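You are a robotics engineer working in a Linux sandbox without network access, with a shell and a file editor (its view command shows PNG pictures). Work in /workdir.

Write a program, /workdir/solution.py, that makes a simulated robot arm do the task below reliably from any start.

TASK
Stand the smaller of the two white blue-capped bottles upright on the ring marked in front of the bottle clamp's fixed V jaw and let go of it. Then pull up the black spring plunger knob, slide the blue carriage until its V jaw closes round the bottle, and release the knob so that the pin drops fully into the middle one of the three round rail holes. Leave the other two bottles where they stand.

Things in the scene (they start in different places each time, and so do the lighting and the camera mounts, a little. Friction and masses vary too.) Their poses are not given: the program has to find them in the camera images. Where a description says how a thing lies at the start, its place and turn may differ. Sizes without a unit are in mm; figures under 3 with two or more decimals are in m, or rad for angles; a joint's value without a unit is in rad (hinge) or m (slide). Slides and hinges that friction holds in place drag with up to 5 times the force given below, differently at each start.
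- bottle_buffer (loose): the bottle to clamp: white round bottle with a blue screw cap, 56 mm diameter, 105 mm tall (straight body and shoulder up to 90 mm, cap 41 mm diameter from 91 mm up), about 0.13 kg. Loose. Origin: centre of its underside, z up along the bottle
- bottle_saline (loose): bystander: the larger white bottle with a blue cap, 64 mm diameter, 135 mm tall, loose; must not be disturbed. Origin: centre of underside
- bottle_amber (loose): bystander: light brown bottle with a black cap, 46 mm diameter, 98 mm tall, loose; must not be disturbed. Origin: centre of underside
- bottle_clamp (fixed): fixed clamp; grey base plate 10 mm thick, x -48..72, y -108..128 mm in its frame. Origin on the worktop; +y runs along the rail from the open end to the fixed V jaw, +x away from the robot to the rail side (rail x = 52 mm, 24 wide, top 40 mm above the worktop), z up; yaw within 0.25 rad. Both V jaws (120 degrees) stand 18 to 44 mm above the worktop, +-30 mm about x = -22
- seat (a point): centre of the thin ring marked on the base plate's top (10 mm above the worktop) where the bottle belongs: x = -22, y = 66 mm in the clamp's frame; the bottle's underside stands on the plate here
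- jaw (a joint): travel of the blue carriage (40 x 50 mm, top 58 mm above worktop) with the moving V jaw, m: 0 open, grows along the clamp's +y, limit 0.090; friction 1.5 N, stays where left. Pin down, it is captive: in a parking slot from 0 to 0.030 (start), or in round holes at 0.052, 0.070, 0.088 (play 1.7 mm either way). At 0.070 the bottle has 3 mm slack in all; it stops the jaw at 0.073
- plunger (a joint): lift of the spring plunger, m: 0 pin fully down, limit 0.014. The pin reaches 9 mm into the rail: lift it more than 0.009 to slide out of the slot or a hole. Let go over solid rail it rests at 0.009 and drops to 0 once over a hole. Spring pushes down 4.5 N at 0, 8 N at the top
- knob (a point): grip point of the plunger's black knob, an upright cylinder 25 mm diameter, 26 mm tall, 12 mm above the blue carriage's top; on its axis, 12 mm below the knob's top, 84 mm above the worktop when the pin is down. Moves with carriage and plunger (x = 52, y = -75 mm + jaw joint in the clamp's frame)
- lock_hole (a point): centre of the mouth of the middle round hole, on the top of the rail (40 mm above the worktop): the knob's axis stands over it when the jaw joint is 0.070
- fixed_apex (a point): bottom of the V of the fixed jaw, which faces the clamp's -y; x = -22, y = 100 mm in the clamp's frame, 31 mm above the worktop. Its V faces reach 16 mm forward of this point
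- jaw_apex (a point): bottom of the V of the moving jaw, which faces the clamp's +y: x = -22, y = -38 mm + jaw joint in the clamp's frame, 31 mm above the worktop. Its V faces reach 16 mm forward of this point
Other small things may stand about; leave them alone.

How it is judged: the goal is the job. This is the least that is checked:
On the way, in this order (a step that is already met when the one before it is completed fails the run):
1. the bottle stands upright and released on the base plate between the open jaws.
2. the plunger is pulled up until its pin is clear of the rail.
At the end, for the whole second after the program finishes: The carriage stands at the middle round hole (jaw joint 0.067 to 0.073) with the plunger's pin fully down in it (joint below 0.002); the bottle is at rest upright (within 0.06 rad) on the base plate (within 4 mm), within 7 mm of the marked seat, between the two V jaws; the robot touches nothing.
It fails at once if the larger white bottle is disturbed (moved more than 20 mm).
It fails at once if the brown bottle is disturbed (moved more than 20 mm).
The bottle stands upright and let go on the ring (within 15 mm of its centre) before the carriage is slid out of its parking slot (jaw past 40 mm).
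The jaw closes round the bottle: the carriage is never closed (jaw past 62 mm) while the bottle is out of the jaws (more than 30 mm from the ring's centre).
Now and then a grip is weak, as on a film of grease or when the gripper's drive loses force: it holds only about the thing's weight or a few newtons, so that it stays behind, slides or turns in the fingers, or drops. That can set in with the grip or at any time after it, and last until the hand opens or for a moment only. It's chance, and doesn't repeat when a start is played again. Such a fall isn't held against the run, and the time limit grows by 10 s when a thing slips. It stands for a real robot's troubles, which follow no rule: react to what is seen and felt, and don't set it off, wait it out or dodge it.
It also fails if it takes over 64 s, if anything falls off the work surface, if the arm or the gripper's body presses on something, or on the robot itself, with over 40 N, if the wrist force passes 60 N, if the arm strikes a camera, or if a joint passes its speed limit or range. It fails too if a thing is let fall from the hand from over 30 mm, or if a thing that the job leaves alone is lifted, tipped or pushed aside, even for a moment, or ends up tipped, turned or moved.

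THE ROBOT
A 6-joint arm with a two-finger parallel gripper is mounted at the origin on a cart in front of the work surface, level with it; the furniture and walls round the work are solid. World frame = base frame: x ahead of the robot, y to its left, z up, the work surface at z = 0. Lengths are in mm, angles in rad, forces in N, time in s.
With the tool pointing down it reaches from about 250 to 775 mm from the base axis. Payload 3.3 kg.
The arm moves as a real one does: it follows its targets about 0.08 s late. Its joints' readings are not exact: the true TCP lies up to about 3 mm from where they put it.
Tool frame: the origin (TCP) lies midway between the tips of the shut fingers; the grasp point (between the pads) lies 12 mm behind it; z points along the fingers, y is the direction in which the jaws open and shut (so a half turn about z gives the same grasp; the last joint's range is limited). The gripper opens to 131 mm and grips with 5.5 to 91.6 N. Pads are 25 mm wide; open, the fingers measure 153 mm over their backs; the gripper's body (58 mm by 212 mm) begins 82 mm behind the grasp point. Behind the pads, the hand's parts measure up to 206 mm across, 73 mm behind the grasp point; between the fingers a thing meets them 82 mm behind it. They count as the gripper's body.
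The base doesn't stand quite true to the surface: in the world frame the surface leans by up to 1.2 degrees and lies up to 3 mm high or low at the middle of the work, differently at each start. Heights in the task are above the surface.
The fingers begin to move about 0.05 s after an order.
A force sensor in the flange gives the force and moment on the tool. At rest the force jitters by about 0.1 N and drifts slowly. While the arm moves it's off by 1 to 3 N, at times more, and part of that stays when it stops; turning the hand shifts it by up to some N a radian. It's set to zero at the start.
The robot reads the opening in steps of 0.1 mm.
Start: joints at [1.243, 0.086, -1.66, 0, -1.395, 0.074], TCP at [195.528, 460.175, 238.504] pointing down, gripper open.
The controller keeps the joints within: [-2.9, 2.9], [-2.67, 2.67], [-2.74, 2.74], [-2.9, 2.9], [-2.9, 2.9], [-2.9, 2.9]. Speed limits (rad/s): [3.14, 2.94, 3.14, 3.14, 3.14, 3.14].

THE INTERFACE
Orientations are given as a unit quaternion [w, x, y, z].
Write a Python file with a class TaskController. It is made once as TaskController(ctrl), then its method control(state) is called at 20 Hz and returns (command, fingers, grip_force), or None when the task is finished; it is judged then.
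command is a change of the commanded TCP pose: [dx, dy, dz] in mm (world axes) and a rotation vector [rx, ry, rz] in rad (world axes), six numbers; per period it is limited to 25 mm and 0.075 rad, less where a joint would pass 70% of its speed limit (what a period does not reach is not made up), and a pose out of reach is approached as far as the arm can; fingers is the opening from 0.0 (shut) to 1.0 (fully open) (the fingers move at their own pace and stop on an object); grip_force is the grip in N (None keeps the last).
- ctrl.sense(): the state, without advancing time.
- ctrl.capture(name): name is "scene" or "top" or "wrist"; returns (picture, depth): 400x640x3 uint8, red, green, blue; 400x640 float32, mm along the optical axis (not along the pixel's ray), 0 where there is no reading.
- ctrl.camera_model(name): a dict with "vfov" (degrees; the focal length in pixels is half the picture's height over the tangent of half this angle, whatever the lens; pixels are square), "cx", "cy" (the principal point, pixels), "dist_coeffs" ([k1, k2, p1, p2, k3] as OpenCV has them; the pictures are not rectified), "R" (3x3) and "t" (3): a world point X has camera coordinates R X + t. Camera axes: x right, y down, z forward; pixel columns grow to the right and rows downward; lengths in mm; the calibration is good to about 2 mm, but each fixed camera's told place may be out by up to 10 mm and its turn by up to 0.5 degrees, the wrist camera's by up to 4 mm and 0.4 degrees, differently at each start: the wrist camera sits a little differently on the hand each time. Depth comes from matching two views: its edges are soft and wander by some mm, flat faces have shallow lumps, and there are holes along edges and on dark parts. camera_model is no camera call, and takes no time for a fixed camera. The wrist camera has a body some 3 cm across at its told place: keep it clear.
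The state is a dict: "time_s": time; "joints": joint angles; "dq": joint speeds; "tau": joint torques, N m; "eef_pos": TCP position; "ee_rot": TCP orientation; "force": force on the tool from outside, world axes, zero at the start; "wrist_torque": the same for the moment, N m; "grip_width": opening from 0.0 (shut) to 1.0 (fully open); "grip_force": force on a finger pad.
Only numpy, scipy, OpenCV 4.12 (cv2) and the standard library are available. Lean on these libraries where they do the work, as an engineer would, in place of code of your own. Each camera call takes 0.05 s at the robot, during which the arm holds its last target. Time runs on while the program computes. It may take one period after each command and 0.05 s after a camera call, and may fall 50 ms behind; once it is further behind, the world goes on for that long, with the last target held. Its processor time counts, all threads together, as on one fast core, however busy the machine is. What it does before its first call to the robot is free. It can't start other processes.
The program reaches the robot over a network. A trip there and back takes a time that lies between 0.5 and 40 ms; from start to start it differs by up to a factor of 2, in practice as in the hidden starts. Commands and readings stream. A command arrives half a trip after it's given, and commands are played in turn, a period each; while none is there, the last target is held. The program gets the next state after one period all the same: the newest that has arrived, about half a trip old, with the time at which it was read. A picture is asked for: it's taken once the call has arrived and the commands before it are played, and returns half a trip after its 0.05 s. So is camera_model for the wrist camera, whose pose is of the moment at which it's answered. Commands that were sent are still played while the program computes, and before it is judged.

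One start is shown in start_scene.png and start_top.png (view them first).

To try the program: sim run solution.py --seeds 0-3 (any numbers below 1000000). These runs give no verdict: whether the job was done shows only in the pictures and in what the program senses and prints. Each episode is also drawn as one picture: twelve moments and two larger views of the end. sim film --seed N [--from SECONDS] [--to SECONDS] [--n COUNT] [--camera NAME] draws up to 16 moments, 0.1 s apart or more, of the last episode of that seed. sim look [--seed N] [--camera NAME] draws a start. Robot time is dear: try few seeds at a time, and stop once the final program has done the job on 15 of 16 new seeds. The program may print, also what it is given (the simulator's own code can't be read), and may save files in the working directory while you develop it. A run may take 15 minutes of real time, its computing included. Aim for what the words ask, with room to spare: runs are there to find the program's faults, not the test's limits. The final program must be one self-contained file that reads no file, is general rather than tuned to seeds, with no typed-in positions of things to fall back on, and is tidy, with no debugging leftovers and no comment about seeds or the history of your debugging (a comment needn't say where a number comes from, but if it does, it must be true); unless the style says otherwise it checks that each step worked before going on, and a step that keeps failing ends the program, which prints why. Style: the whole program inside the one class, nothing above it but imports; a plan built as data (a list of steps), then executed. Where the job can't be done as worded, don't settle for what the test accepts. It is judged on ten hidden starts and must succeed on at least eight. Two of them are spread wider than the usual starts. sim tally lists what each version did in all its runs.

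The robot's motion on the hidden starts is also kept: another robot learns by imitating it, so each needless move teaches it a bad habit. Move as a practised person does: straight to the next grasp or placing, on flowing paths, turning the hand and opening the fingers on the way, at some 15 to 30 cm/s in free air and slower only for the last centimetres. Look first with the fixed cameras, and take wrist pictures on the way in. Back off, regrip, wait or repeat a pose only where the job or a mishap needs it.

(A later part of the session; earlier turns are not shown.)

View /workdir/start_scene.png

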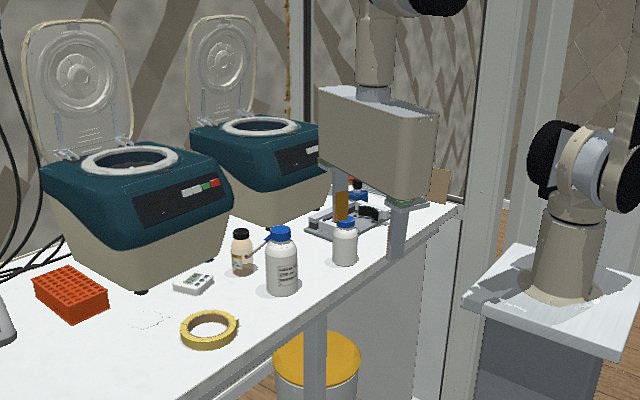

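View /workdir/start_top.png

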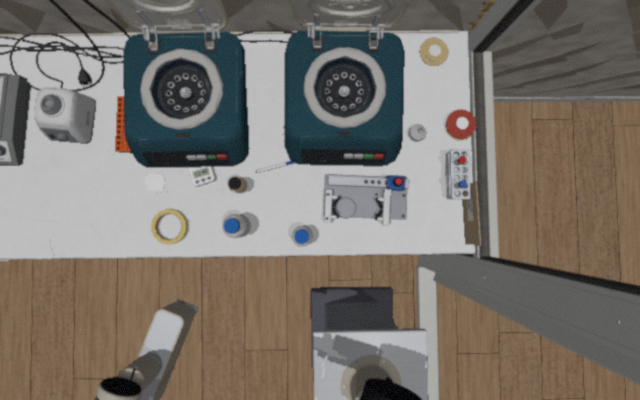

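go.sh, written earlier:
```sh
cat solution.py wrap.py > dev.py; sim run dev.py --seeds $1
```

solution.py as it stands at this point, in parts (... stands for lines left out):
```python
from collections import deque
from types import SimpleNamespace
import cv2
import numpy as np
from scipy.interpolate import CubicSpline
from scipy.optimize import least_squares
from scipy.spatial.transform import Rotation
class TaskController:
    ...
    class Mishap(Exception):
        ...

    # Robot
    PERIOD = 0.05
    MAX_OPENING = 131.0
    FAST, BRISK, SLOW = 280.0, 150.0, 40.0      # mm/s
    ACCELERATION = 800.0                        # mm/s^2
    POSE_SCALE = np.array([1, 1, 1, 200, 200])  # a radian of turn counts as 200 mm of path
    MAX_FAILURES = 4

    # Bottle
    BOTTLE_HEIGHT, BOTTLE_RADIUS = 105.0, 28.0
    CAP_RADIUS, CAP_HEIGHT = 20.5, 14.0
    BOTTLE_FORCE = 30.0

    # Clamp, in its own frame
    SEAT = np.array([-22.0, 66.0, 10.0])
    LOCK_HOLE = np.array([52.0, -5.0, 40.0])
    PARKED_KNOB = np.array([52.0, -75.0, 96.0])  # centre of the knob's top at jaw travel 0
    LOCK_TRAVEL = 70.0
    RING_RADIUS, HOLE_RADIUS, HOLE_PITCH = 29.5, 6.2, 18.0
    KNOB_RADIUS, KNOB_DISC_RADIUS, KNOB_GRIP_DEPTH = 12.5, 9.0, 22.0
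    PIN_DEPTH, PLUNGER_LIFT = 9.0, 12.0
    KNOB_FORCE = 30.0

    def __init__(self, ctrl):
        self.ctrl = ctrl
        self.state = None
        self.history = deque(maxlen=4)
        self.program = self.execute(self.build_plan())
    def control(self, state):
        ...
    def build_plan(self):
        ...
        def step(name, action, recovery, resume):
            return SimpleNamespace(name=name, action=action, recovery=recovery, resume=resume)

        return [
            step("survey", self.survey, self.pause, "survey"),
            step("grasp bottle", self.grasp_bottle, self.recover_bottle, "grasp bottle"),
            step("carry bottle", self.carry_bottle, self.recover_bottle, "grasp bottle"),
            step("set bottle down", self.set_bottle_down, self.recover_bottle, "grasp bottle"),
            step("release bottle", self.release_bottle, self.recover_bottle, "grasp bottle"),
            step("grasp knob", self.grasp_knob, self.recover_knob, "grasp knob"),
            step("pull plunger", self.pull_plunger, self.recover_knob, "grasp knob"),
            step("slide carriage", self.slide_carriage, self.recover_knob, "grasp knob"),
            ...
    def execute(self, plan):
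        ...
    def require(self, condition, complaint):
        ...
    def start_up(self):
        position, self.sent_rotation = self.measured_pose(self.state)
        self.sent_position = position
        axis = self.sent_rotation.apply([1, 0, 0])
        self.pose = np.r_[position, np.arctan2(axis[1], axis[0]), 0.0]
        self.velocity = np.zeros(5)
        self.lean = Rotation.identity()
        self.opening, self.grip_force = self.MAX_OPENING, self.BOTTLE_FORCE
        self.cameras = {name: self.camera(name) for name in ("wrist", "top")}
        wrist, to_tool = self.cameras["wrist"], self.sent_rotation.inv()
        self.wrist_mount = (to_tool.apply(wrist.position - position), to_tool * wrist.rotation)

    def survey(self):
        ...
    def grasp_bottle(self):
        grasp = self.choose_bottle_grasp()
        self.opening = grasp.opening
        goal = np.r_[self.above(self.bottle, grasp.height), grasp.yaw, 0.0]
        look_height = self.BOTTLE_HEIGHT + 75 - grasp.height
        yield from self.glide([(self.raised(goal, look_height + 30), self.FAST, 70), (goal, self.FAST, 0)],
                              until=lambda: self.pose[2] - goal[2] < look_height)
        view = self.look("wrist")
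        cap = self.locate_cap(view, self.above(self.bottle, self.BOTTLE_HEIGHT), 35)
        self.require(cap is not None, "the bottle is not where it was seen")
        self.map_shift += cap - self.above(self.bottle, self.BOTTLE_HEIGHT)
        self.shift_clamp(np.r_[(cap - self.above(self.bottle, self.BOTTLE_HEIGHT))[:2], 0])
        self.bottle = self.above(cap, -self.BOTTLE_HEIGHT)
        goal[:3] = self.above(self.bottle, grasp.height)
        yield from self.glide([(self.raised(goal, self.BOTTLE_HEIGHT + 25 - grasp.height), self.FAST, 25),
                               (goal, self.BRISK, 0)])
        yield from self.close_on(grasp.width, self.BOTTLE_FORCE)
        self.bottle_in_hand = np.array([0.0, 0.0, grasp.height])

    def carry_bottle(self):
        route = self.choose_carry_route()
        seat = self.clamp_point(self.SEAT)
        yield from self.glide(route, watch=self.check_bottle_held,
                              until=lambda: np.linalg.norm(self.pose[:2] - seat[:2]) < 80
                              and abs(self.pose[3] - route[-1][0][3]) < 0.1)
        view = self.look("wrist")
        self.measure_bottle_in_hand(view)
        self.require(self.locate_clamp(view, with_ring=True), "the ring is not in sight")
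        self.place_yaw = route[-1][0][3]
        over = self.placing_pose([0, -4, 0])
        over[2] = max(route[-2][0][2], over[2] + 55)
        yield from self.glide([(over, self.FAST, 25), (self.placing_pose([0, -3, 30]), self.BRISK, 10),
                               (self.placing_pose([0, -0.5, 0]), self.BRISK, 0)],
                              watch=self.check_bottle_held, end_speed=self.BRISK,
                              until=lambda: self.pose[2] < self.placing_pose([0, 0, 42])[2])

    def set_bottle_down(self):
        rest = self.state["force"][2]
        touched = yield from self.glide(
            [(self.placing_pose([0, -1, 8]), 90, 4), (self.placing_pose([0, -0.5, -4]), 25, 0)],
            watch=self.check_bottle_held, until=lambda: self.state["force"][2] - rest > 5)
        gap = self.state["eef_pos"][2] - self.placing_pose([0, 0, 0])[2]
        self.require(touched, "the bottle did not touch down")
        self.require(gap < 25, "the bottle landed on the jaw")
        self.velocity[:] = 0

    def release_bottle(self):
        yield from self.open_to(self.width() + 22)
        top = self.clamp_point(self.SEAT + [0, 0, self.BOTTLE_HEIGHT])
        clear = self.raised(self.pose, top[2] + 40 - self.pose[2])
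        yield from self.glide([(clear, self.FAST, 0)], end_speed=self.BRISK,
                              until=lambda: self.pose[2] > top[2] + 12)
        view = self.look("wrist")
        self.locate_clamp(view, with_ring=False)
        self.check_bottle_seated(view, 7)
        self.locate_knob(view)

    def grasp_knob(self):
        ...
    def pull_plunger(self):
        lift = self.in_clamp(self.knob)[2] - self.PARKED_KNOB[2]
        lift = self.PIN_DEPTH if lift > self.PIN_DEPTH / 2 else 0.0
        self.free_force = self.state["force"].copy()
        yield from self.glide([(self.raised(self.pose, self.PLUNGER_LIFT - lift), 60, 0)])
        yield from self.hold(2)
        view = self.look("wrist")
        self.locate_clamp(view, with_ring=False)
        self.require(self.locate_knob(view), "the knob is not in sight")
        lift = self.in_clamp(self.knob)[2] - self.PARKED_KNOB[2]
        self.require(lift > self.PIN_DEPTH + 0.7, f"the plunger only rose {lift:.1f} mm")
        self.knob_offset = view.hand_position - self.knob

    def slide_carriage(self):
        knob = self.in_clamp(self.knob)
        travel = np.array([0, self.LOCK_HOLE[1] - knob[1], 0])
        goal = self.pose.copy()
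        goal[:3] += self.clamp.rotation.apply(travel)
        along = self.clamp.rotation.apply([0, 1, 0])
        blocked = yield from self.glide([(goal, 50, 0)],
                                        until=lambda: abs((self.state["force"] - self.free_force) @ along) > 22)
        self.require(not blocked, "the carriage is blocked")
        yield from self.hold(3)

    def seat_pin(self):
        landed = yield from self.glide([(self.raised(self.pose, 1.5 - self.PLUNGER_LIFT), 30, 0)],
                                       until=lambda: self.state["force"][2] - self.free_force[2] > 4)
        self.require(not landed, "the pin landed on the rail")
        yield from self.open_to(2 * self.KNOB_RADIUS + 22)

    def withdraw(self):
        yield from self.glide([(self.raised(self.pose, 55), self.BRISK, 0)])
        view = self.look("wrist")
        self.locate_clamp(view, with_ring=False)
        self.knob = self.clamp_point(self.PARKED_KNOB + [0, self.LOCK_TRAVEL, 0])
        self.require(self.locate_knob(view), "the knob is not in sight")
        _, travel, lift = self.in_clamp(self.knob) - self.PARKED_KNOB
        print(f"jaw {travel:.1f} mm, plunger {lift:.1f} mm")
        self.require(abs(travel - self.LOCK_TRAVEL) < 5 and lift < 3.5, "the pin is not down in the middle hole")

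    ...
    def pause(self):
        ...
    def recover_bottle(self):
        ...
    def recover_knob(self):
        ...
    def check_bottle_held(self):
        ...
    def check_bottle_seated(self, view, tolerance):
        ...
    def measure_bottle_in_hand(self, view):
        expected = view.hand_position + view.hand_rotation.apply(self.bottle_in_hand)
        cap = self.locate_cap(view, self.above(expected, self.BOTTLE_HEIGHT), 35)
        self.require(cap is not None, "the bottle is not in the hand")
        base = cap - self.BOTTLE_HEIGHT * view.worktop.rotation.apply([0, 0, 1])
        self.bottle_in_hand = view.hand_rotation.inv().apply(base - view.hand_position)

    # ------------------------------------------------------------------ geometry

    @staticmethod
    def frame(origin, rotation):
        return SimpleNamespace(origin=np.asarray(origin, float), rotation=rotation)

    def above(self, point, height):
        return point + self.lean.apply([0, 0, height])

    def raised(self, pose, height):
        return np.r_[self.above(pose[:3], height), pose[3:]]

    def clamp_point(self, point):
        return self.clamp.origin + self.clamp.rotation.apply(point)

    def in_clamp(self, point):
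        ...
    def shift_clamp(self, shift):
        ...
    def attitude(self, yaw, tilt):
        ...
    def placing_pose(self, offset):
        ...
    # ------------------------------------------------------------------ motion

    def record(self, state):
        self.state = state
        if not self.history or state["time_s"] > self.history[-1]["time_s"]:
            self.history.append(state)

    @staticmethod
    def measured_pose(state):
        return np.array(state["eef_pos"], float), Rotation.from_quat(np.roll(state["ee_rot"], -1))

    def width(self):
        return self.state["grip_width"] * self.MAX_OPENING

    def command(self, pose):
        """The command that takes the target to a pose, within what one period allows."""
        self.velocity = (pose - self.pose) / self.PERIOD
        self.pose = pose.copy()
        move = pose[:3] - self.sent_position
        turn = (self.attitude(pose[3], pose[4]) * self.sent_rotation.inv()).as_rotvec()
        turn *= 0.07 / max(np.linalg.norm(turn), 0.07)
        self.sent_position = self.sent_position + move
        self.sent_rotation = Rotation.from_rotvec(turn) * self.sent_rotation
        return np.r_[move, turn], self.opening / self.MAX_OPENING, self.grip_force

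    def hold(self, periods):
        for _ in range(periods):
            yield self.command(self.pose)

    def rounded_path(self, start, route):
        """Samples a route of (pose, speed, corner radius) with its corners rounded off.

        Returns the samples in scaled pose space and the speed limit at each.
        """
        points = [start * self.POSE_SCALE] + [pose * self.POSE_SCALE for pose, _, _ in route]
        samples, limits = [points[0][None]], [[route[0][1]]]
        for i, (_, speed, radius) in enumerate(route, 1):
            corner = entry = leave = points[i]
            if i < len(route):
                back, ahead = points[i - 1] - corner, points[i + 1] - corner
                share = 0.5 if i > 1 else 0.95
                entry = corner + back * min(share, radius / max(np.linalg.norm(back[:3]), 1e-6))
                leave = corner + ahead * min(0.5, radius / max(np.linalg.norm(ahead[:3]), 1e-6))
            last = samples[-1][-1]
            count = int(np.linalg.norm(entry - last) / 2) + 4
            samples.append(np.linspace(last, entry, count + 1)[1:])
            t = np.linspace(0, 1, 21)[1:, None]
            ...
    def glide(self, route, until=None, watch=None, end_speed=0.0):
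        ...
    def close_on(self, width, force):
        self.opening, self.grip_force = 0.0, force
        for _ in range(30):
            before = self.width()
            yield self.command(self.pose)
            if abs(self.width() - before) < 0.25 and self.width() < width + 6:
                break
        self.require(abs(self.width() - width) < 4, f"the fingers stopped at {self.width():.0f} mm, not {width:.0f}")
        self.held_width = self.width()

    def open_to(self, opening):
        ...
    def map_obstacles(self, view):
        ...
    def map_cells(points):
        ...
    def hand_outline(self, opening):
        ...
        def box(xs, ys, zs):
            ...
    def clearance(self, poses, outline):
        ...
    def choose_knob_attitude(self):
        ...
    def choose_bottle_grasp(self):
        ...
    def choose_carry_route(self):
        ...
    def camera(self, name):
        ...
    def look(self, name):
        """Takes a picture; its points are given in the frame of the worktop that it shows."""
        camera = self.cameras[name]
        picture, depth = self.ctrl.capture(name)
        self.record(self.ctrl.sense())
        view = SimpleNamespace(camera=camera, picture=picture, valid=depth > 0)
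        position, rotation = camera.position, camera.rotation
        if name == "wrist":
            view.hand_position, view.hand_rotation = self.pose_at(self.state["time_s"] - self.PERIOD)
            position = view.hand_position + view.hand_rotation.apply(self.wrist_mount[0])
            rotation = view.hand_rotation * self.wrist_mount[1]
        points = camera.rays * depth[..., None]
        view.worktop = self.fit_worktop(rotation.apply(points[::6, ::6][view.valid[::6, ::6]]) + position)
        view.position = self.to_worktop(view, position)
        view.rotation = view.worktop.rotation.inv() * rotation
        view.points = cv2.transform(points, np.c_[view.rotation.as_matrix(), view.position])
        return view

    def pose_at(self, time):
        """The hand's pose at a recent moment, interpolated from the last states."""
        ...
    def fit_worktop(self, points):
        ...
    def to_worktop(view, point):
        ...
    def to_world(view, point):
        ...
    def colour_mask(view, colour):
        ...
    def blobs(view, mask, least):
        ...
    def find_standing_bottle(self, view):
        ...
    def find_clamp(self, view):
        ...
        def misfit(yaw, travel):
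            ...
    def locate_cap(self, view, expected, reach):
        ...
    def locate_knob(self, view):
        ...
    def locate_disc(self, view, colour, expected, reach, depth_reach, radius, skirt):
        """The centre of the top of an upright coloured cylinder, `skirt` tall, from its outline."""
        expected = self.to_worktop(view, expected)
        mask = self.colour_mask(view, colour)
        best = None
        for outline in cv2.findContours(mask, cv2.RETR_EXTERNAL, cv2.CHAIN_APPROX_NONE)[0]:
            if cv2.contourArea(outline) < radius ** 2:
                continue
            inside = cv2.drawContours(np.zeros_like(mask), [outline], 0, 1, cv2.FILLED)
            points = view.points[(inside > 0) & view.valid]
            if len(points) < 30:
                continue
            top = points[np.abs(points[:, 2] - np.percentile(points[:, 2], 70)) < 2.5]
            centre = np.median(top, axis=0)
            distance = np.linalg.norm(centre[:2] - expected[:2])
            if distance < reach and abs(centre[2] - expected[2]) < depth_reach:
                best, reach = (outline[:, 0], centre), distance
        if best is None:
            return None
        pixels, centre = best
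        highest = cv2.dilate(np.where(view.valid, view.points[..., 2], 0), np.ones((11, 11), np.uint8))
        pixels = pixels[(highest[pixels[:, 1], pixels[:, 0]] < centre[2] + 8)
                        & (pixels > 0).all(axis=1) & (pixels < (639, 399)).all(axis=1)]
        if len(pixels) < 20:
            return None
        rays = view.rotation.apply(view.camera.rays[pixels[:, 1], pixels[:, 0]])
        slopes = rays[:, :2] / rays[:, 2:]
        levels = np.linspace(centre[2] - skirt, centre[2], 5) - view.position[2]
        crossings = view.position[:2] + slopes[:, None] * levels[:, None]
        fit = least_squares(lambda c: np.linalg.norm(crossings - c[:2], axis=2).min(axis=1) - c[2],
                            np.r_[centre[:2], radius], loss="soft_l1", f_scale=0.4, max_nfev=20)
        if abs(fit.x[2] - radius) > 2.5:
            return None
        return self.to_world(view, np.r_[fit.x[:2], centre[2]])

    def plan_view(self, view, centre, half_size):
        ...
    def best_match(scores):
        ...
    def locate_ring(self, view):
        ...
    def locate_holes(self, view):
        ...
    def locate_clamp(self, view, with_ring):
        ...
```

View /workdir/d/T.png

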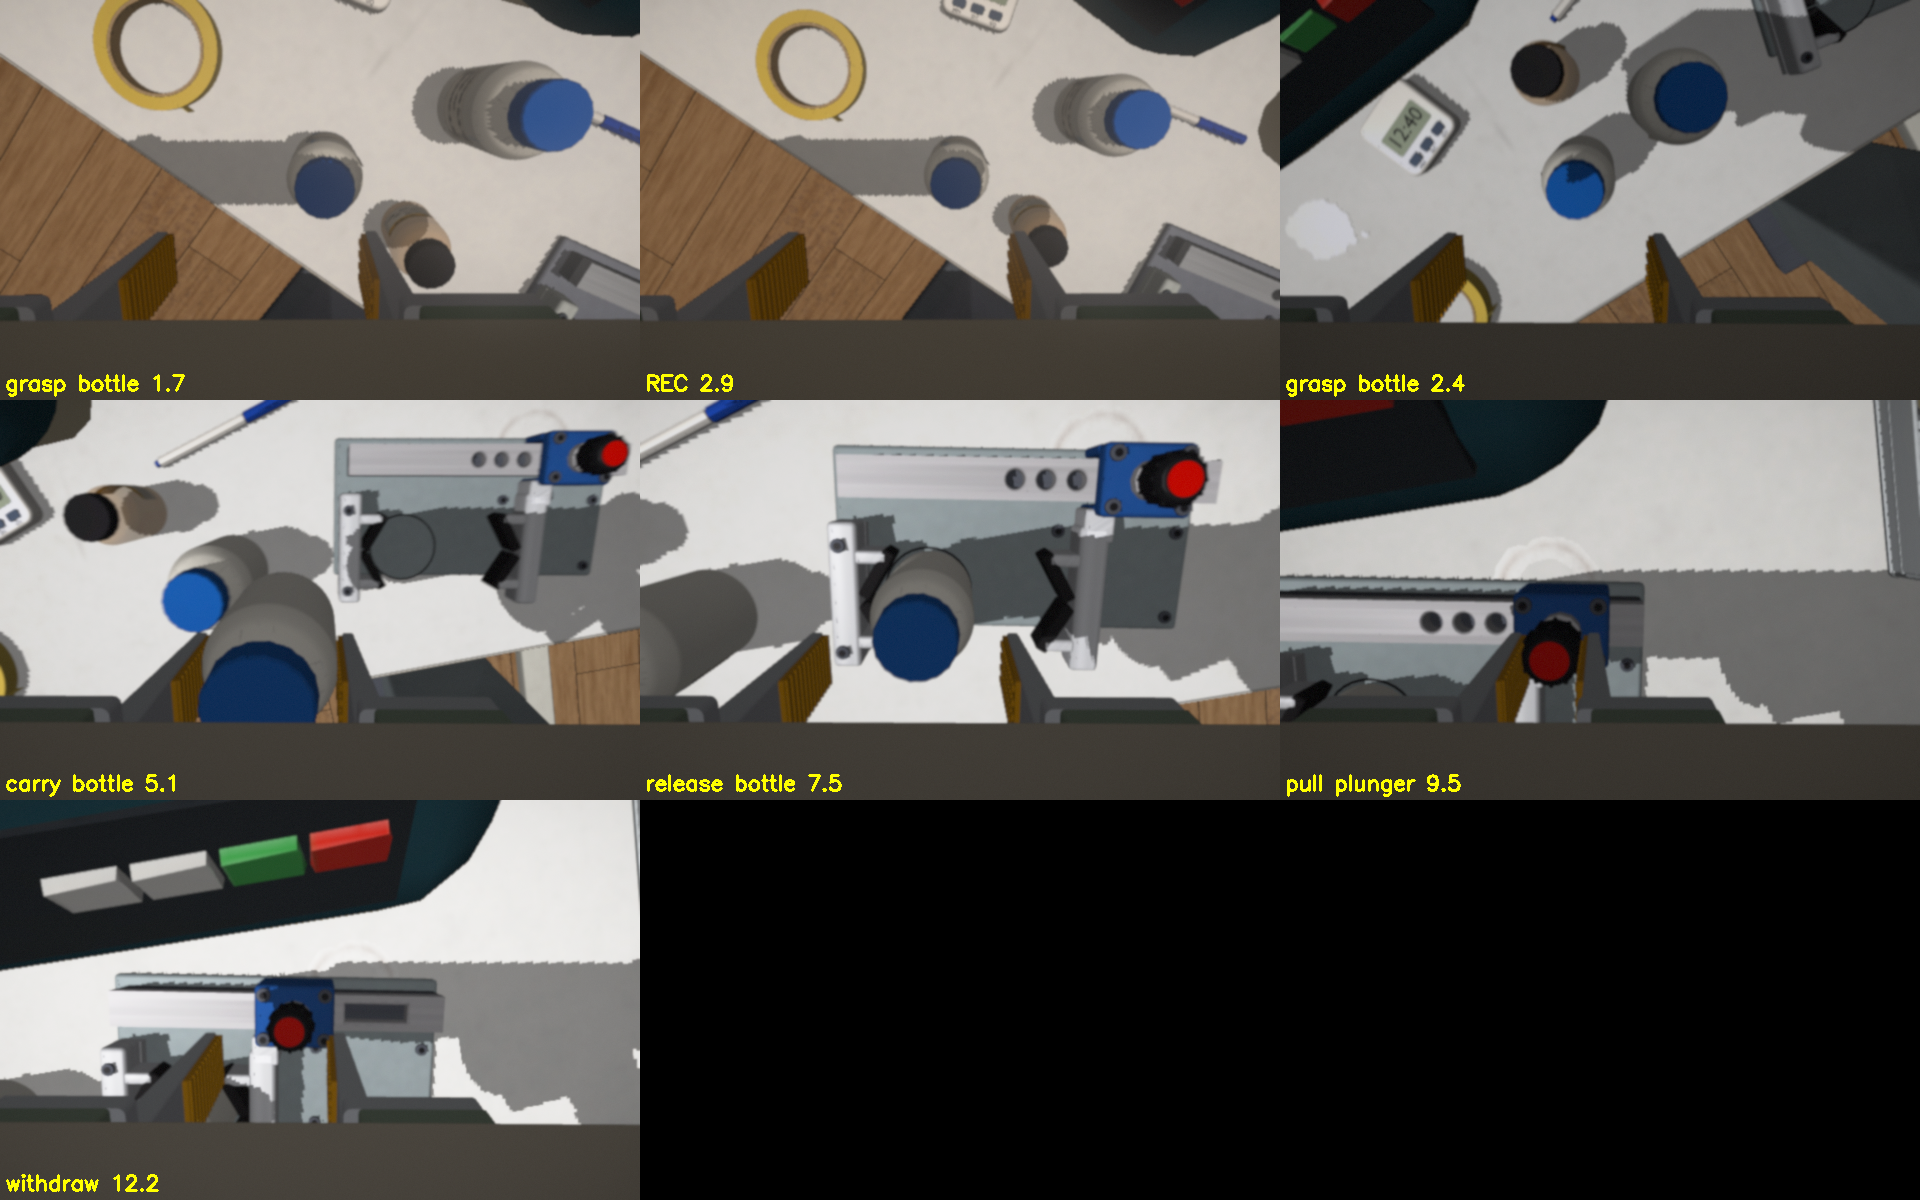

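```bash
cd /workdir; cat > off.py <<'E'
import pickle,numpy as np,cv2,importlib,solution
from types import SimpleNamespace as N
def load(t):
    L,P,C=pickle.load(open('d/r%s.pkl'%t,'rb'));V=[]
    for cur,name,tt,v,cl in P:
        v=N(**v);v.camera=N(**C[name]);v.cur=cur;v.cl=cl;v.t=tt;V.append(v)
    return L,V
E
cat > v.py <<'E'
from off import *
L,V=load('445_406');c=solution.TaskController(None);v=V[1]
m=c.colour_mask(v,'blue');h=cv2.cvtColor(v.picture,cv2.COLOR_RGB2HSV)
print(h[150:225:2,325]);print(v.points[150:225:4,325])
print(v.worktop)
for p in c.blobs(v,m,50): print(len(p),np.median(p,0))
print(c.locate_cap(v,np.array([446,407,106.]),35))
E
python3 v.py
```

```text
[[ 19  32 170]
 [ 18  32 174]
 [ 17  32 169]
 [ 15  21 123]
 [113  65  79]
 [111  85  84]
 [112  95  89]
 [112 100  89]
 [111 103  87]
 [111  99  88]
 [111 101  88]
 [111 103  89]
 [111 106  87]
 [112 106  87]
 [111 108  87]
 [110 108  87]
 [110 108  87]
 [111 111  87]
 [110 110  86]
 [111 110  86]
 [111 110  86]
 [111 110  86]
 [111 110  86]
 [110 110  86]
 [109 111  85]
 [111 107  86]
 [111 114  85]
 [111 111  87]
 [111 107  86]
 [112 113  86]
 [112 110  88]
 [112 110  86]
 [112 110  86]
 [112 104  88]
 [120  13 122]
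 [ 14  17 194]
 [ 14  19 204]
 [ 16  21 205]]
[[4.67133636e+02 4.06859802e+02 8.01299744e+01]
 [4.65195160e+02 4.05440338e+02 8.25998077e+01]
 [4.64436401e+02 4.04935760e+02 9.40171280e+01]
 [4.63610077e+02 4.04373016e+02 1.03739334e+02]
 [4.61726471e+02 4.02988983e+02 1.05159431e+02]
 [4.59741455e+02 4.01526398e+02 1.05830833e+02]
 [4.57560486e+02 3.99913055e+02 1.05268761e+02]
 [4.55194733e+02 3.98158478e+02 1.03711884e+02]
 [4.53398804e+02 3.96841461e+02 1.05604599e+02]
 [4.51087463e+02 3.95129639e+02 1.04570801e+02]
 [4.49252350e+02 3.93782288e+02 1.06170692e+02]
 [4.46951599e+02 3.92079285e+02 1.05349113e+02]
 [4.44447357e+02 3.90221771e+02 1.03653984e+02]
 [4.42396667e+02 3.88710327e+02 1.04245316e+02]
 [4.40436493e+02 3.87267761e+02 1.05246475e+02]
 [4.38251038e+02 3.85653931e+02 1.05245209e+02]
 [4.35972290e+02 3.83969482e+02 1.04895912e+02]
 [5.00833801e+02 4.33193604e+02 3.76582977e+02]
 [4.04902252e+02 3.60515625e+02 4.28008497e-01]]
namespace(origin=array([ 0.        ,  0.        , 14.60680905]), rotation=Rotation.from_matrix(array([[ 9.99669076e-01, -5.50864201e-06,  2.57242747e-02],
                            [-5.50864201e-06,  9.99999908e-01,  4.28212679e-04],
                            [-2.57242747e-02, -4.28212679e-04,  9.99668984e-01]])))
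75 [605.104   350.55612 170.0304 ]
89 [607.07635 343.50925 172.18413]
4060 [563.9596  321.40265 134.9695 ]
383 [620.69476  211.96085    9.852728]
2432 [448.90228 395.12402 105.01777]
None
```

```bash
cd /workdir; cat >> v.py <<'E'
o=solution.least_squares
def ls(*a,**k):
    r=o(*a,**k);print(a[1],r.x,len(r.fun),r.nfev,np.abs(r.fun).mean());return r
solution.least_squares=ls
c.locate_cap(v,np.array([446,407,106.]),35)
L,V=load('496_367')
for v in V[1:4]:
    for p in c.blobs(v,c.colour_mask(v,'blue'),1500): c.locate_cap(v,c.to_world(v,np.median(p,0)),20)
v=load('445_406')[1][1]
hi=cv2.dilate(np.where(v.valid,v.points[...,2],0),np.ones((11,11),np.uint8))
cv2.imwrite('d/T.png',cv2.resize(np.hstack([v.picture[130:250,270:390,::-1],np.dstack([m]*3)[130:250,270:390],np.dstack([(hi>113)*np.uint8(255)]*3)[130:250,270:390]]),None,fx=3,fy=3))
E
python3 v.py | tail -8
```

View /workdir/d/T.png

```text
[448.94843 395.03613  20.5    ] [447.88682534 394.32601338  17.40260007] 171 11 0.5223153590900398
[492.6928  273.00925  20.5    ] [492.65061547 272.86760493  19.3194987 ] 203 10 0.15758627567944744
[482.4715  364.41156  20.5    ] [482.42405455 364.77342723  18.83057128] 163 10 0.21935219644550083
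[526.0991    -9.126399  20.5     ] [526.25426203 -16.2580968   20.30299701] 206 11 3.7670462925943835
[494.17056 270.37854  20.5    ] [493.91957426 270.03252301  19.19011698] 131 7 0.17166011753860358
[485.9849  207.76198  20.5    ] [479.13271723 210.24979546  19.50102999] 198 13 0.17991823557954364
[531.3018    -8.201452  20.5     ] [527.48446569 -16.4286087   22.38483333] 276 7 3.2583741211264936
[482.22437 113.50559  20.5    ] [481.40039344 114.01948584  18.98646722] 243 10 0.24235840238473425
```

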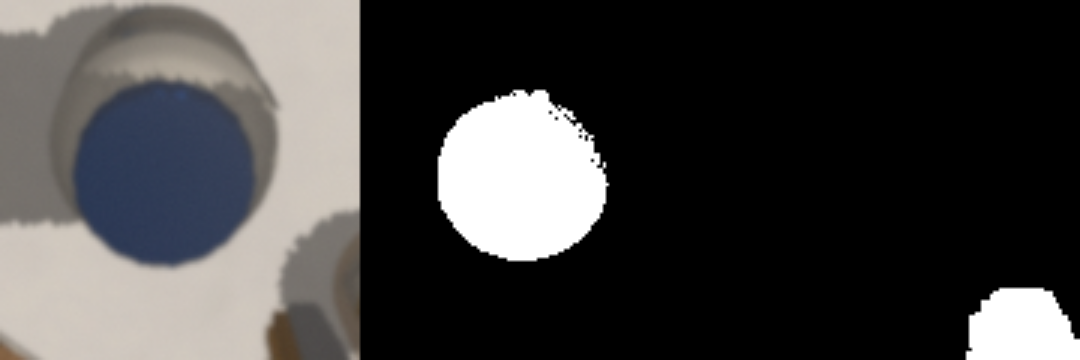

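```bash
cd /workdir; cat > ed.py <<'E'
import re
s=open('solution.py').read()
def rep(a,b):
    global s
    assert s.count(a)==1,(s.count(a),a)
    s=s.replace(a,b)
def fn(name,new):
    "replace a method"
    global s
    m=re.search(r'(    @staticmethod\n)?    def %s\(.*?(?=\n    (def |@|# ---)|\Z)'%name,s,re.S); assert m,name
    s=s[:m.start()]+new.strip('\n')+'\n'+s[m.end():] if new.strip() else s[:m.start()]+s[m.end()+1:]
def save(): open('solution.py','w').write(s)
E
cat > e1.py <<'E'
from ed import *
import ed
rep("BOTTLE_FORCE = 30.0","BOTTLE_FORCE = 16.0")
rep("KNOB_FORCE = 30.0","KNOB_FORCE = 25.0")
rep("    MAX_FAILURES = 4\n","    LAG = 3.3                                   # periods from a command to its effect in the state\n    MAX_FAILURES = 4\n")
rep("        self.velocity = np.zeros(5)\n","        self.velocity = np.zeros(5)\n        self.sent = deque([position] * 6, maxlen=6)\n        self.trim, self.trim_axes = np.zeros(3), np.eye(3)\n")
rep("        self.sent_position = position\n","")
fn('command','''
    def command(self, pose):
        """The command that takes the target to a pose, within what one period allows."""
        self.update_trim()
        self.velocity = (pose - self.pose) / self.PERIOD
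        self.pose = pose.copy()
        self.sent.append(pose[:3] + self.trim)
        turn = (self.attitude(pose[3], pose[4]) * self.sent_rotation.inv()).as_rotvec()
        turn *= 0.07 / max(np.linalg.norm(turn), 0.07)
        self.sent_rotation = Rotation.from_rotvec(turn) * self.sent_rotation
        return np.r_[self.sent[-1] - self.sent[-2], turn], self.opening / self.MAX_OPENING, self.grip_force

    def update_trim(self):
        """Makes up for the few mm by which friction and load keep the arm off its target.

        Only along `trim_axes`, so that it never pushes against something that holds the hand,
        and along the path only at low speed, where the arm's lag hardly matters.
        """
        whole, part = int(self.LAG), self.LAG % 1
        step = self.sent[-whole] - self.sent[-whole - 1]
        error = self.sent[-whole] - part * step - self.state["eef_pos"] - self.trim
        speed = np.linalg.norm(step) / self.PERIOD
        if speed > 60:
            error -= step * (error @ step) / (step @ step)
        if not self.just_looked:
            self.trim = (self.trim + 0.3 * self.trim_axes @ error).clip(-5, 5)
        self.just_looked = max(self.just_looked - 1, 0)
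''')
rep("        self.lean = Rotation.identity()\n","        self.just_looked = 0\n        self.lean = Rotation.identity()\n")
rep("        self.record(self.ctrl.sense())\n","        self.record(self.ctrl.sense())\n        self.just_looked = 3\n")
fn('colour_mask','''
    @staticmethod
    def colour_mask(view, colour):
        if colour == "blue":
            return cv2.inRange(view.hsv, (100, 68, 25), (124, 255, 255))
        return cv2.inRange(view.hsv, (0, 90, 35), (8, 255, 255)) | cv2.inRange(view.hsv, (170, 90, 35), (180, 255, 255))
''')
rep("""view.position])
        return view""","""view.position])
        bare = view.valid[::6, ::6] & (np.abs(view.points[::6, ::6, 2]) < 3)
        white = np.median(picture[::6, ::6][bare], axis=0) + 1
        view.hsv = cv2.cvtColor(cv2.transform(picture, np.diag(white.min() / white)), cv2.COLOR_RGB2HSV)
        return view""")
rep("if abs(fit.x[2] - radius) > 2.5:","if abs(fit.x[2] - radius) > 3.5 or np.median(np.abs(fit.fun)) > 1.2:")
fn('carry_bottle','''
    def carry_bottle(self):
        self.trim_axes = np.eye(3)
        route = self.choose_carry_route()
        seat = self.clamp_point(self.SEAT)
        self.place_yaw = route[-1][0][3]
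        yield from self.glide(route, watch=self.check_bottle_held,
                              until=lambda: np.linalg.norm(self.pose[:2] - seat[:2]) < 65
                              and abs(self.pose[3] - self.place_yaw) < 0.15)
        view = self.look("wrist")
        self.measure_bottle_in_hand(view)
        self.require(self.locate_clamp(view, with_ring=True), "the ring is not in sight")
        over = self.placing_pose([0, -4, 0])
        over[2] = max(route[-2][0][2], over[2] + 60)
        yield from self.glide([(over, self.FAST, 25), (self.placing_pose([0, -4, 42]), self.FAST, 0)],
                              watch=self.check_bottle_held, end_speed=100)
''')
fn('set_bottle_down','''
    def set_bottle_down(self):
        view = self.look("wrist")
        self.measure_bottle_in_hand(view)
        self.locate_clamp(view, with_ring=False)
        self.trim_axes = np.diag([1.0, 1.0, 0.0])
        rest = np.median([state["force"][2] for state in self.history])
        touched = yield from self.glide(
            [(self.placing_pose([0, -3, 28]), 100, 5), (self.placing_pose([0, -1, 4]), 100, 1),
             (self.placing_pose([0, -0.8, -5]), 14, 0)],
            watch=self.check_bottle_held, until=lambda: self.state["force"][2] - rest > 4.5)
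        self.stop_here()
        gap = self.state["eef_pos"][2] - self.placing_pose([0, 0, 0])[2]
        self.require(touched, "the bottle did not touch down")
        self.require(gap < 25, "the bottle landed on the jaw")
''')
rep("    def hold(self, periods):","""    def stop_here(self):
        \"\"\"Takes the target back to where the hand is, which relieves a contact.\"\"\"
        self.pose[:3] = self.state["eef_pos"]
        self.velocity[:], self.trim[:] = 0, 0
        self.trim_axes = np.zeros((3, 3))

    def hold(self, periods):""")
rep("""        yield from self.open_to(self.width() + 22)
""","""        yield from self.open_to(self.width() + 22)
        self.trim_axes = np.eye(3)
""")
rep("""        self.opening, self.grip_force = 0.0, force
""","""        self.opening, self.grip_force = 0.0, force
        self.trim_axes = np.zeros((3, 3))
""")
rep("""        self.free_force = self.state["force"].copy()
""","""        self.free_force = self.state["force"].copy()
        self.trim_axes = self.clamp.rotation.as_matrix() @ np.diag([0.0, 0, 1]) @ self.clamp.rotation.inv().as_matrix()
""")
fn('slide_carriage','''
    def slide_carriage(self):
        along = self.clamp.rotation.apply([0, 1, 0])
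        self.trim_axes = self.trim_axes + np.outer(along, along)
        target = self.clamp_point(self.LOCK_HOLE) + self.knob_offset
        goal = self.pose.copy()
        goal[:3] += along * ((target - goal[:3]) @ along)
        blocked = yield from self.glide([(goal, 55, 0)],
                                        until=lambda: abs((self.state["force"] - self.free_force) @ along) > 22)
        self.require(not blocked, "the carriage is blocked")
        yield from self.hold(2)
''')
rep("""        yield from self.glide([(self.raised(self.pose, 55), self.BRISK, 0)])
        view = self.look("wrist")
        self.locate_clamp(view, with_ring=False)
""","""        self.trim_axes = np.eye(3)
        yield from self.glide([(self.raised(self.pose, 55), self.BRISK, 0)])
        view = self.look("wrist")
""")
rep("""        self.bottle_in_hand = view.hand_rotation.inv().apply(base - view.hand_position)
""","""        self.bottle_in_hand = view.hand_rotation.inv().apply(base - view.hand_position)
""")
rep("""        self.look("wrist")
        raise""","""        self.look("wrist")
        self.look("scene") if "scene" in self.cameras else None
        raise""")
rep('("wrist", "top")','("wrist", "top", "scene")')
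save()
E
python3 e1.py; sh go.sh 0-7
```

```text
seed 0: ran (11.97 s, 0.28 s of it while the program computed)
  peaks (forces smoothed over 0.04 s; joint_speed as a share of its limit): {'wrist_N': 30.95, 'joint_speed': 0.22}
  printed:
      grasp [521. 312.   5.] {'score': 12.86, 'gap': 15.0, 'yaw': -0.26, 'height': 50.0, 'width': 56.0, 'opening': 82.0} knob att [-0.26  0.  ] seat [459.8 148.   12.6] [ 0.015  0.004 -0.26 ]
      tag 521_312
      inhand [ 2.6  1.3 47.6]
      clamp carry bottle True seat [447.2 145.   13. ] hole [501.5  57.3  40.9] yaw [ 0.019  0.008 -0.25 ] [ 63. 357.]
      inhand [ 2.1  1.7 47.6]
      clamp set bottle down True seat [447.6 145.   13.4] hole [501.9  57.4  41.3] yaw [ 0.019  0.008 -0.25 ] [370.]
      clamp release bottle True seat [447.7 145.2  13.3] hole [502.1  57.5  41.2] yaw [ 0.02   0.009 -0.25 ] [368.]
    bottle off the seat by [-0.7 -0.9  0.5]
      knob release bottle True [-0.3 23.2  1. ]
      clamp pull plunger True seat [449.1 145.7  15.2] hole [503.4  58.   43.1] yaw [ 0.02   0.007 -0.25 ] [225.]
      knob pull plunger True [-0.4 21.4 12.8]
      knob withdraw True [-0.9 70.4  0.4]
    jaw 70.4 mm, plunger 0.4 mm
    Done after 10.6 s
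seed 1: ran (12.32 s, 0.21 s of it while the program computed)
  peaks (forces smoothed over 0.04 s; joint_speed as a share of its limit): {'wrist_N': 28.17, 'joint_speed': 0.18}
  printed:
      grasp [447. 406.   1.] {'score': 12.96, 'gap': 15.0, 'yaw': 1.01, 'height': 50.0, 'width': 56.0, 'opening': 82.0} knob att [0.21 0.08] seat [447.2 117.2   8.5] [0.011 0.021 0.212]
      tag 446_405
      inhand [ 1.9 -1.7 48.7]
      clamp carry bottle True seat [446.3 102.7  12.8] hole [534.4  48.9  40.6] yaw [0.004 0.024 0.213] [ 36. 372.]
      inhand [ 1.6 -1.9 48.6]
      clamp set bottle down True seat [447.6 102.4  12.8] hole [535.6  48.6  40.5] yaw [0.004 0.024 0.213] [387.]
      clamp release bottle True seat [447.7 102.6  12.8] hole [535.8  48.8  40.6] yaw [0.004 0.023 0.213] [385.]
    bottle off the seat by [-1.6 -0.3  0.1]
      knob release bottle True [-0.3  9.9  0.7]
      clamp pull plunger True seat [449.7 104.3  14. ] hole [537.7  50.4  41.8] yaw [0.007 0.022 0.213] [345.]
      knob pull plunger True [-0.2 11.6 11. ]
      knob withdraw True [-1.  70.1  0.2]
    jaw 70.1 mm, plunger 0.2 mm
    Done after 11.0 s
seed 2: ran (13.26 s, 0.31 s of it while the program computed)
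  peaks (forces smoothed over 0.04 s; joint_speed as a share of its limit): {'wrist_N': 51.96, 'joint_speed': 0.37}
  printed:
      grasp [497. 367.  10.] {'score': 11.07, 'gap': 15.0, 'yaw': -0.7, 'height': 50.0, 'width': 56.0, 'opening': 82.0} knob att [-0.2   0.08] seat [495.5 118.7  15.1] [ 0.02  -0.007 -0.204]
      tag 496_366
      inhand [ 0.5  1.6 46.7]
      clamp carry bottle True seat [480.  114.8   7.5] hole [537.4  29.4  36.1] yaw [ 0.014  0.004 -0.213] [ 30. 373.]
      inhand [ 0.4  1.6 46.7]
      clamp set bottle down True seat [481.4 115.7   7.8] hole [538.8  30.2  36.5] yaw [ 0.014  0.003 -0.213] [407.]
      clamp release bottle True seat [481.5 115.4   7.7] hole [538.8  29.9  36.4] yaw [ 0.014  0.003 -0.213] [406.]
    bottle off the seat by [-1.7 -0.9  0.4]
      knob release bottle True [-0.5 17.1  0.9]
      clamp pull plunger True seat [483.5 116.8   8.2] hole [540.9  31.3  36.8] yaw [ 0.016  0.003 -0.213] [424.]
      knob pull plunger True [-0.6 15.2 14.3]
      knob withdraw True [-1.2 70.5  0.7]
    jaw 70.5 mm, plunger 0.7 mm
    Done after 11.8 s
seed 3: ran (13.02 s, 0.26 s of it while the program computed)
  peaks (forces smoothed over 0.04 s; joint_speed as a share of its limit): {'wrist_N': 35.56, 'joint_speed': 0.34}
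  printed:
      grasp [464. 368.  -2.] {'score': 10.71, 'gap': 15.0, 'yaw': 1.63, 'height': 50.0, 'width': 56.0, 'opening': 82.0} knob att [0.03 0.08] seat [470.4 122.    7.7] [ 0.    -0.028  0.028]
      tag 464_368
      inhand [-2.2 -0.7 47.8]
      clamp carry bottle True seat [464.3 130.1   8.2] hole [539.9  60.9  38.4] yaw [ 0.01  -0.012  0.028] [ 43. 394.]
      inhand [-2.4 -0.6 47.7]
      clamp set bottle down True seat [465.1 129.6   8.5] hole [540.7  60.4  38.6] yaw [ 0.011 -0.012  0.028] [413.]
      clamp release bottle True seat [465.2 129.7  10.6] hole [540.9  60.5  40.7] yaw [ 0.011 -0.012  0.028] [412.]
    bottle off the seat by [-0.2 -0.5 -0.1]
      knob release bottle True [-0.1  3.9  0.6]
      clamp pull plunger True seat [467.  130.7  10. ] hole [542.5  61.4  40.2] yaw [ 0.013 -0.014  0.028] [275.]
      knob pull plunger True [-0.2  2.6 12.5]
      knob withdraw True [-1.2 71.3  0.4]
    jaw 71.3 mm, plunger 0.4 mm
    Done after 11.7 s
seed 4: ran (13.32 s, 0.24 s of it while the program computed)
  peaks (forces smoothed over 0.04 s; joint_speed as a share of its limit): {'wrist_N': 29.11, 'joint_speed': 0.47}
  printed:
      grasp [525. 283.  -7.] {'score': 12.9, 'gap': 21.18, 'yaw': -0.23, 'height': 50.0, 'width': 56.0, 'opening': 82.0} knob att [-0.23  0.  ] seat [472.5  30.5   3.9] [-0.004  0.015 -0.228]
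      tag 525_282
      inhand [ 0.5  0.2 49.1]
      clamp carry bottle True seat [477.4  27.5  11.1] hole [533.8 -58.5  39.8] yaw [ 0.003  0.015 -0.228] [79.  0.]
      inhand [ 0.5  1.  49.1]
      clamp set bottle down True seat [478.7  27.9  11.6] hole [535.1 -58.1  40.4] yaw [ 0.003  0.014 -0.228] [413.]
      clamp release bottle True seat [478.5  27.8  11.4] hole [534.9 -58.2  40.2] yaw [ 0.003  0.014 -0.228] [414.]
    bottle off the seat by [-0.8 -1.1  0.2]
      knob release bottle False [ 0.  20.4 -6.6]
      clamp pull plunger True seat [480.1  27.7  13. ] hole [536.7 -58.3  41.7] yaw [ 0.001  0.018 -0.228] [324.]
      knob pull plunger True [-0.1 18.1 12.1]
      knob withdraw True [-1.2 70.   0.4]
    jaw 70.0 mm, plunger 0.4 mm
    Done after 12.0 s
seed 5: ran (13.53 s, 0.18 s of it while the program computed)
  peaks (forces smoothed over 0.04 s; joint_speed as a share of its limit): {'wrist_N': 31.82, 'joint_speed': 0.22}
  printed:
      grasp [502. 384.   1.] {'score': 13.08, 'gap': 15.0, 'yaw': -0.11, 'height': 50.0, 'width': 56.0, 'opening': 82.0} knob att [-0.11  0.  ] seat [433.2   3.    3.1] [ 0.02   0.    -0.108]
      tag 501_384
      inhand [ 0.5  1.3 47.5]
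      clamp carry bottle True seat [434.5   2.2   5.6] hole [499.2 -78.   33.6] yaw [ 0.02   0.007 -0.125] [ 34. 407.]
      inhand [ 0.6  1.3 47.5]
      clamp set bottle down True seat [435.7   1.7   5.7] hole [500.3 -78.5  33.8] yaw [ 0.02   0.005 -0.125] [423.]
      clamp release bottle True seat [435.5   1.9   5.6] hole [500.2 -78.3  33.7] yaw [ 0.02   0.005 -0.125] [423.]
    bottle off the seat by [-1.2 -0.3  0.1]
      knob release bottle True [0.1 2.7 0.7]
      clamp pull plunger True seat [438.    2.4   7.7] hole [502.8 -78.   35.3] yaw [ 0.025  0.008 -0.125] [387.]
      knob pull plunger True [-0.4  1.6 12.4]
      knob withdraw True [-1.6 70.1  0. ]
    jaw 70.1 mm, plunger 0.0 mm
    Done after 12.2 s
seed 6: ran (12.91 s, 0.25 s of it while the program computed)
  peaks (forces smoothed over 0.04 s; joint_speed as a share of its limit): {'wrist_N': 29.45, 'joint_speed': 0.37}
  printed:
      grasp [498. 335.   7.] {'score': 13.19, 'gap': 17.49, 'yaw': -0.04, 'height': 50.0, 'width': 56.0, 'opening': 82.0} knob att [-0.04  0.  ] seat [420.7  11.9  19.4] [-0.004  0.016 -0.036]
      tag 498_334
      inhand [ 0.3  0.8 48.5]
      clamp carry bottle True seat [416.7  13.3  15.9] hole [485.9 -63.2  43.7] yaw [ 0.01   0.021 -0.073] [ 52. 333.]
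      inhand [ 0.3  0.8 48.5]
      clamp set bottle down True seat [418.1  14.5  16.5] hole [487.3 -62.   44.4] yaw [ 0.01   0.019 -0.073] [345.]
      clamp release bottle True seat [418.3  14.7  16.4] hole [487.5 -61.8  44.3] yaw [ 0.01   0.019 -0.073] [346.]
    bottle off the seat by [-1.1 -0.7  0.4]
      knob release bottle True [-0.2 28.4  0.9]
      clamp pull plunger True seat [420.2  14.9  18.2] hole [489.4 -61.6  45.9] yaw [ 0.01   0.021 -0.073] [324.]
      knob pull plunger True [-0.4 25.2 12. ]
      knob withdraw True [-0.9 69.8  0.3]
    jaw 69.8 mm, plunger 0.3 mm
    Done after 11.5 s
seed 7: ran (12.74 s, 0.19 s of it while the program computed)
  peaks (forces smoothed over 0.04 s; joint_speed as a share of its limit): {'wrist_N': 36.21, 'joint_speed': 0.21}
  printed:
      grasp [454. 381.  -0.] {'score': 12.39, 'gap': 18.0, 'yaw': 0.78, 'height': 50.0, 'width': 56.0, 'opening': 82.0} knob att [-0.12  0.  ] seat [486.  112.4   5.4] [ 0.019 -0.018 -0.124]
      tag 454_381
      inhand [ 0.1 -1.  47.3]
      clamp carry bottle True seat [478.3 113.3  11.2] hole [541.2  31.9  40.1] yaw [ 0.014 -0.001 -0.145] [ 34. 391.]
      inhand [-0.1 -1.  47.3]
      clamp set bottle down True seat [479.5 113.5  10. ] hole [542.4  32.1  38.9] yaw [ 0.015 -0.001 -0.145] [384.]
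      clamp release bottle True seat [479.5 113.3  11.3] hole [542.4  31.9  40.2] yaw [ 0.015 -0.001 -0.145] [380.]
    bottle off the seat by [-1.5 -0.5  0.3]
      knob release bottle False [ 1.8 13.2 -5.3]
      clamp pull plunger True seat [481.2 115.9  12.7] hole [544.1  34.4  41.1] yaw [ 0.02  -0.    -0.145] [316.]
      knob pull plunger True [-0.4 11.  13. ]
      knob withdraw True [-1.  70.2  0.5]
    jaw 70.2 mm, plunger 0.5 mm
    Done after 11.4 s
seed 0 drawn, picture: /workdir/pics/film_20_0.png
seed 1 drawn, picture: /workdir/pics/film_20_1.png
seed 2 drawn, picture: /workdir/pics/film_20_2.png
seed 3 drawn, picture: /workdir/pics/film_20_3.png
seed 4 drawn, picture: /workdir/pics/film_20_4.png
seed 5 drawn, picture: /workdir/pics/film_20_5.png
seed 6 drawn, picture: /workdir/pics/film_20_6.png
seed 7 drawn, picture: /workdir/pics/film_20_7.png
8 run
```

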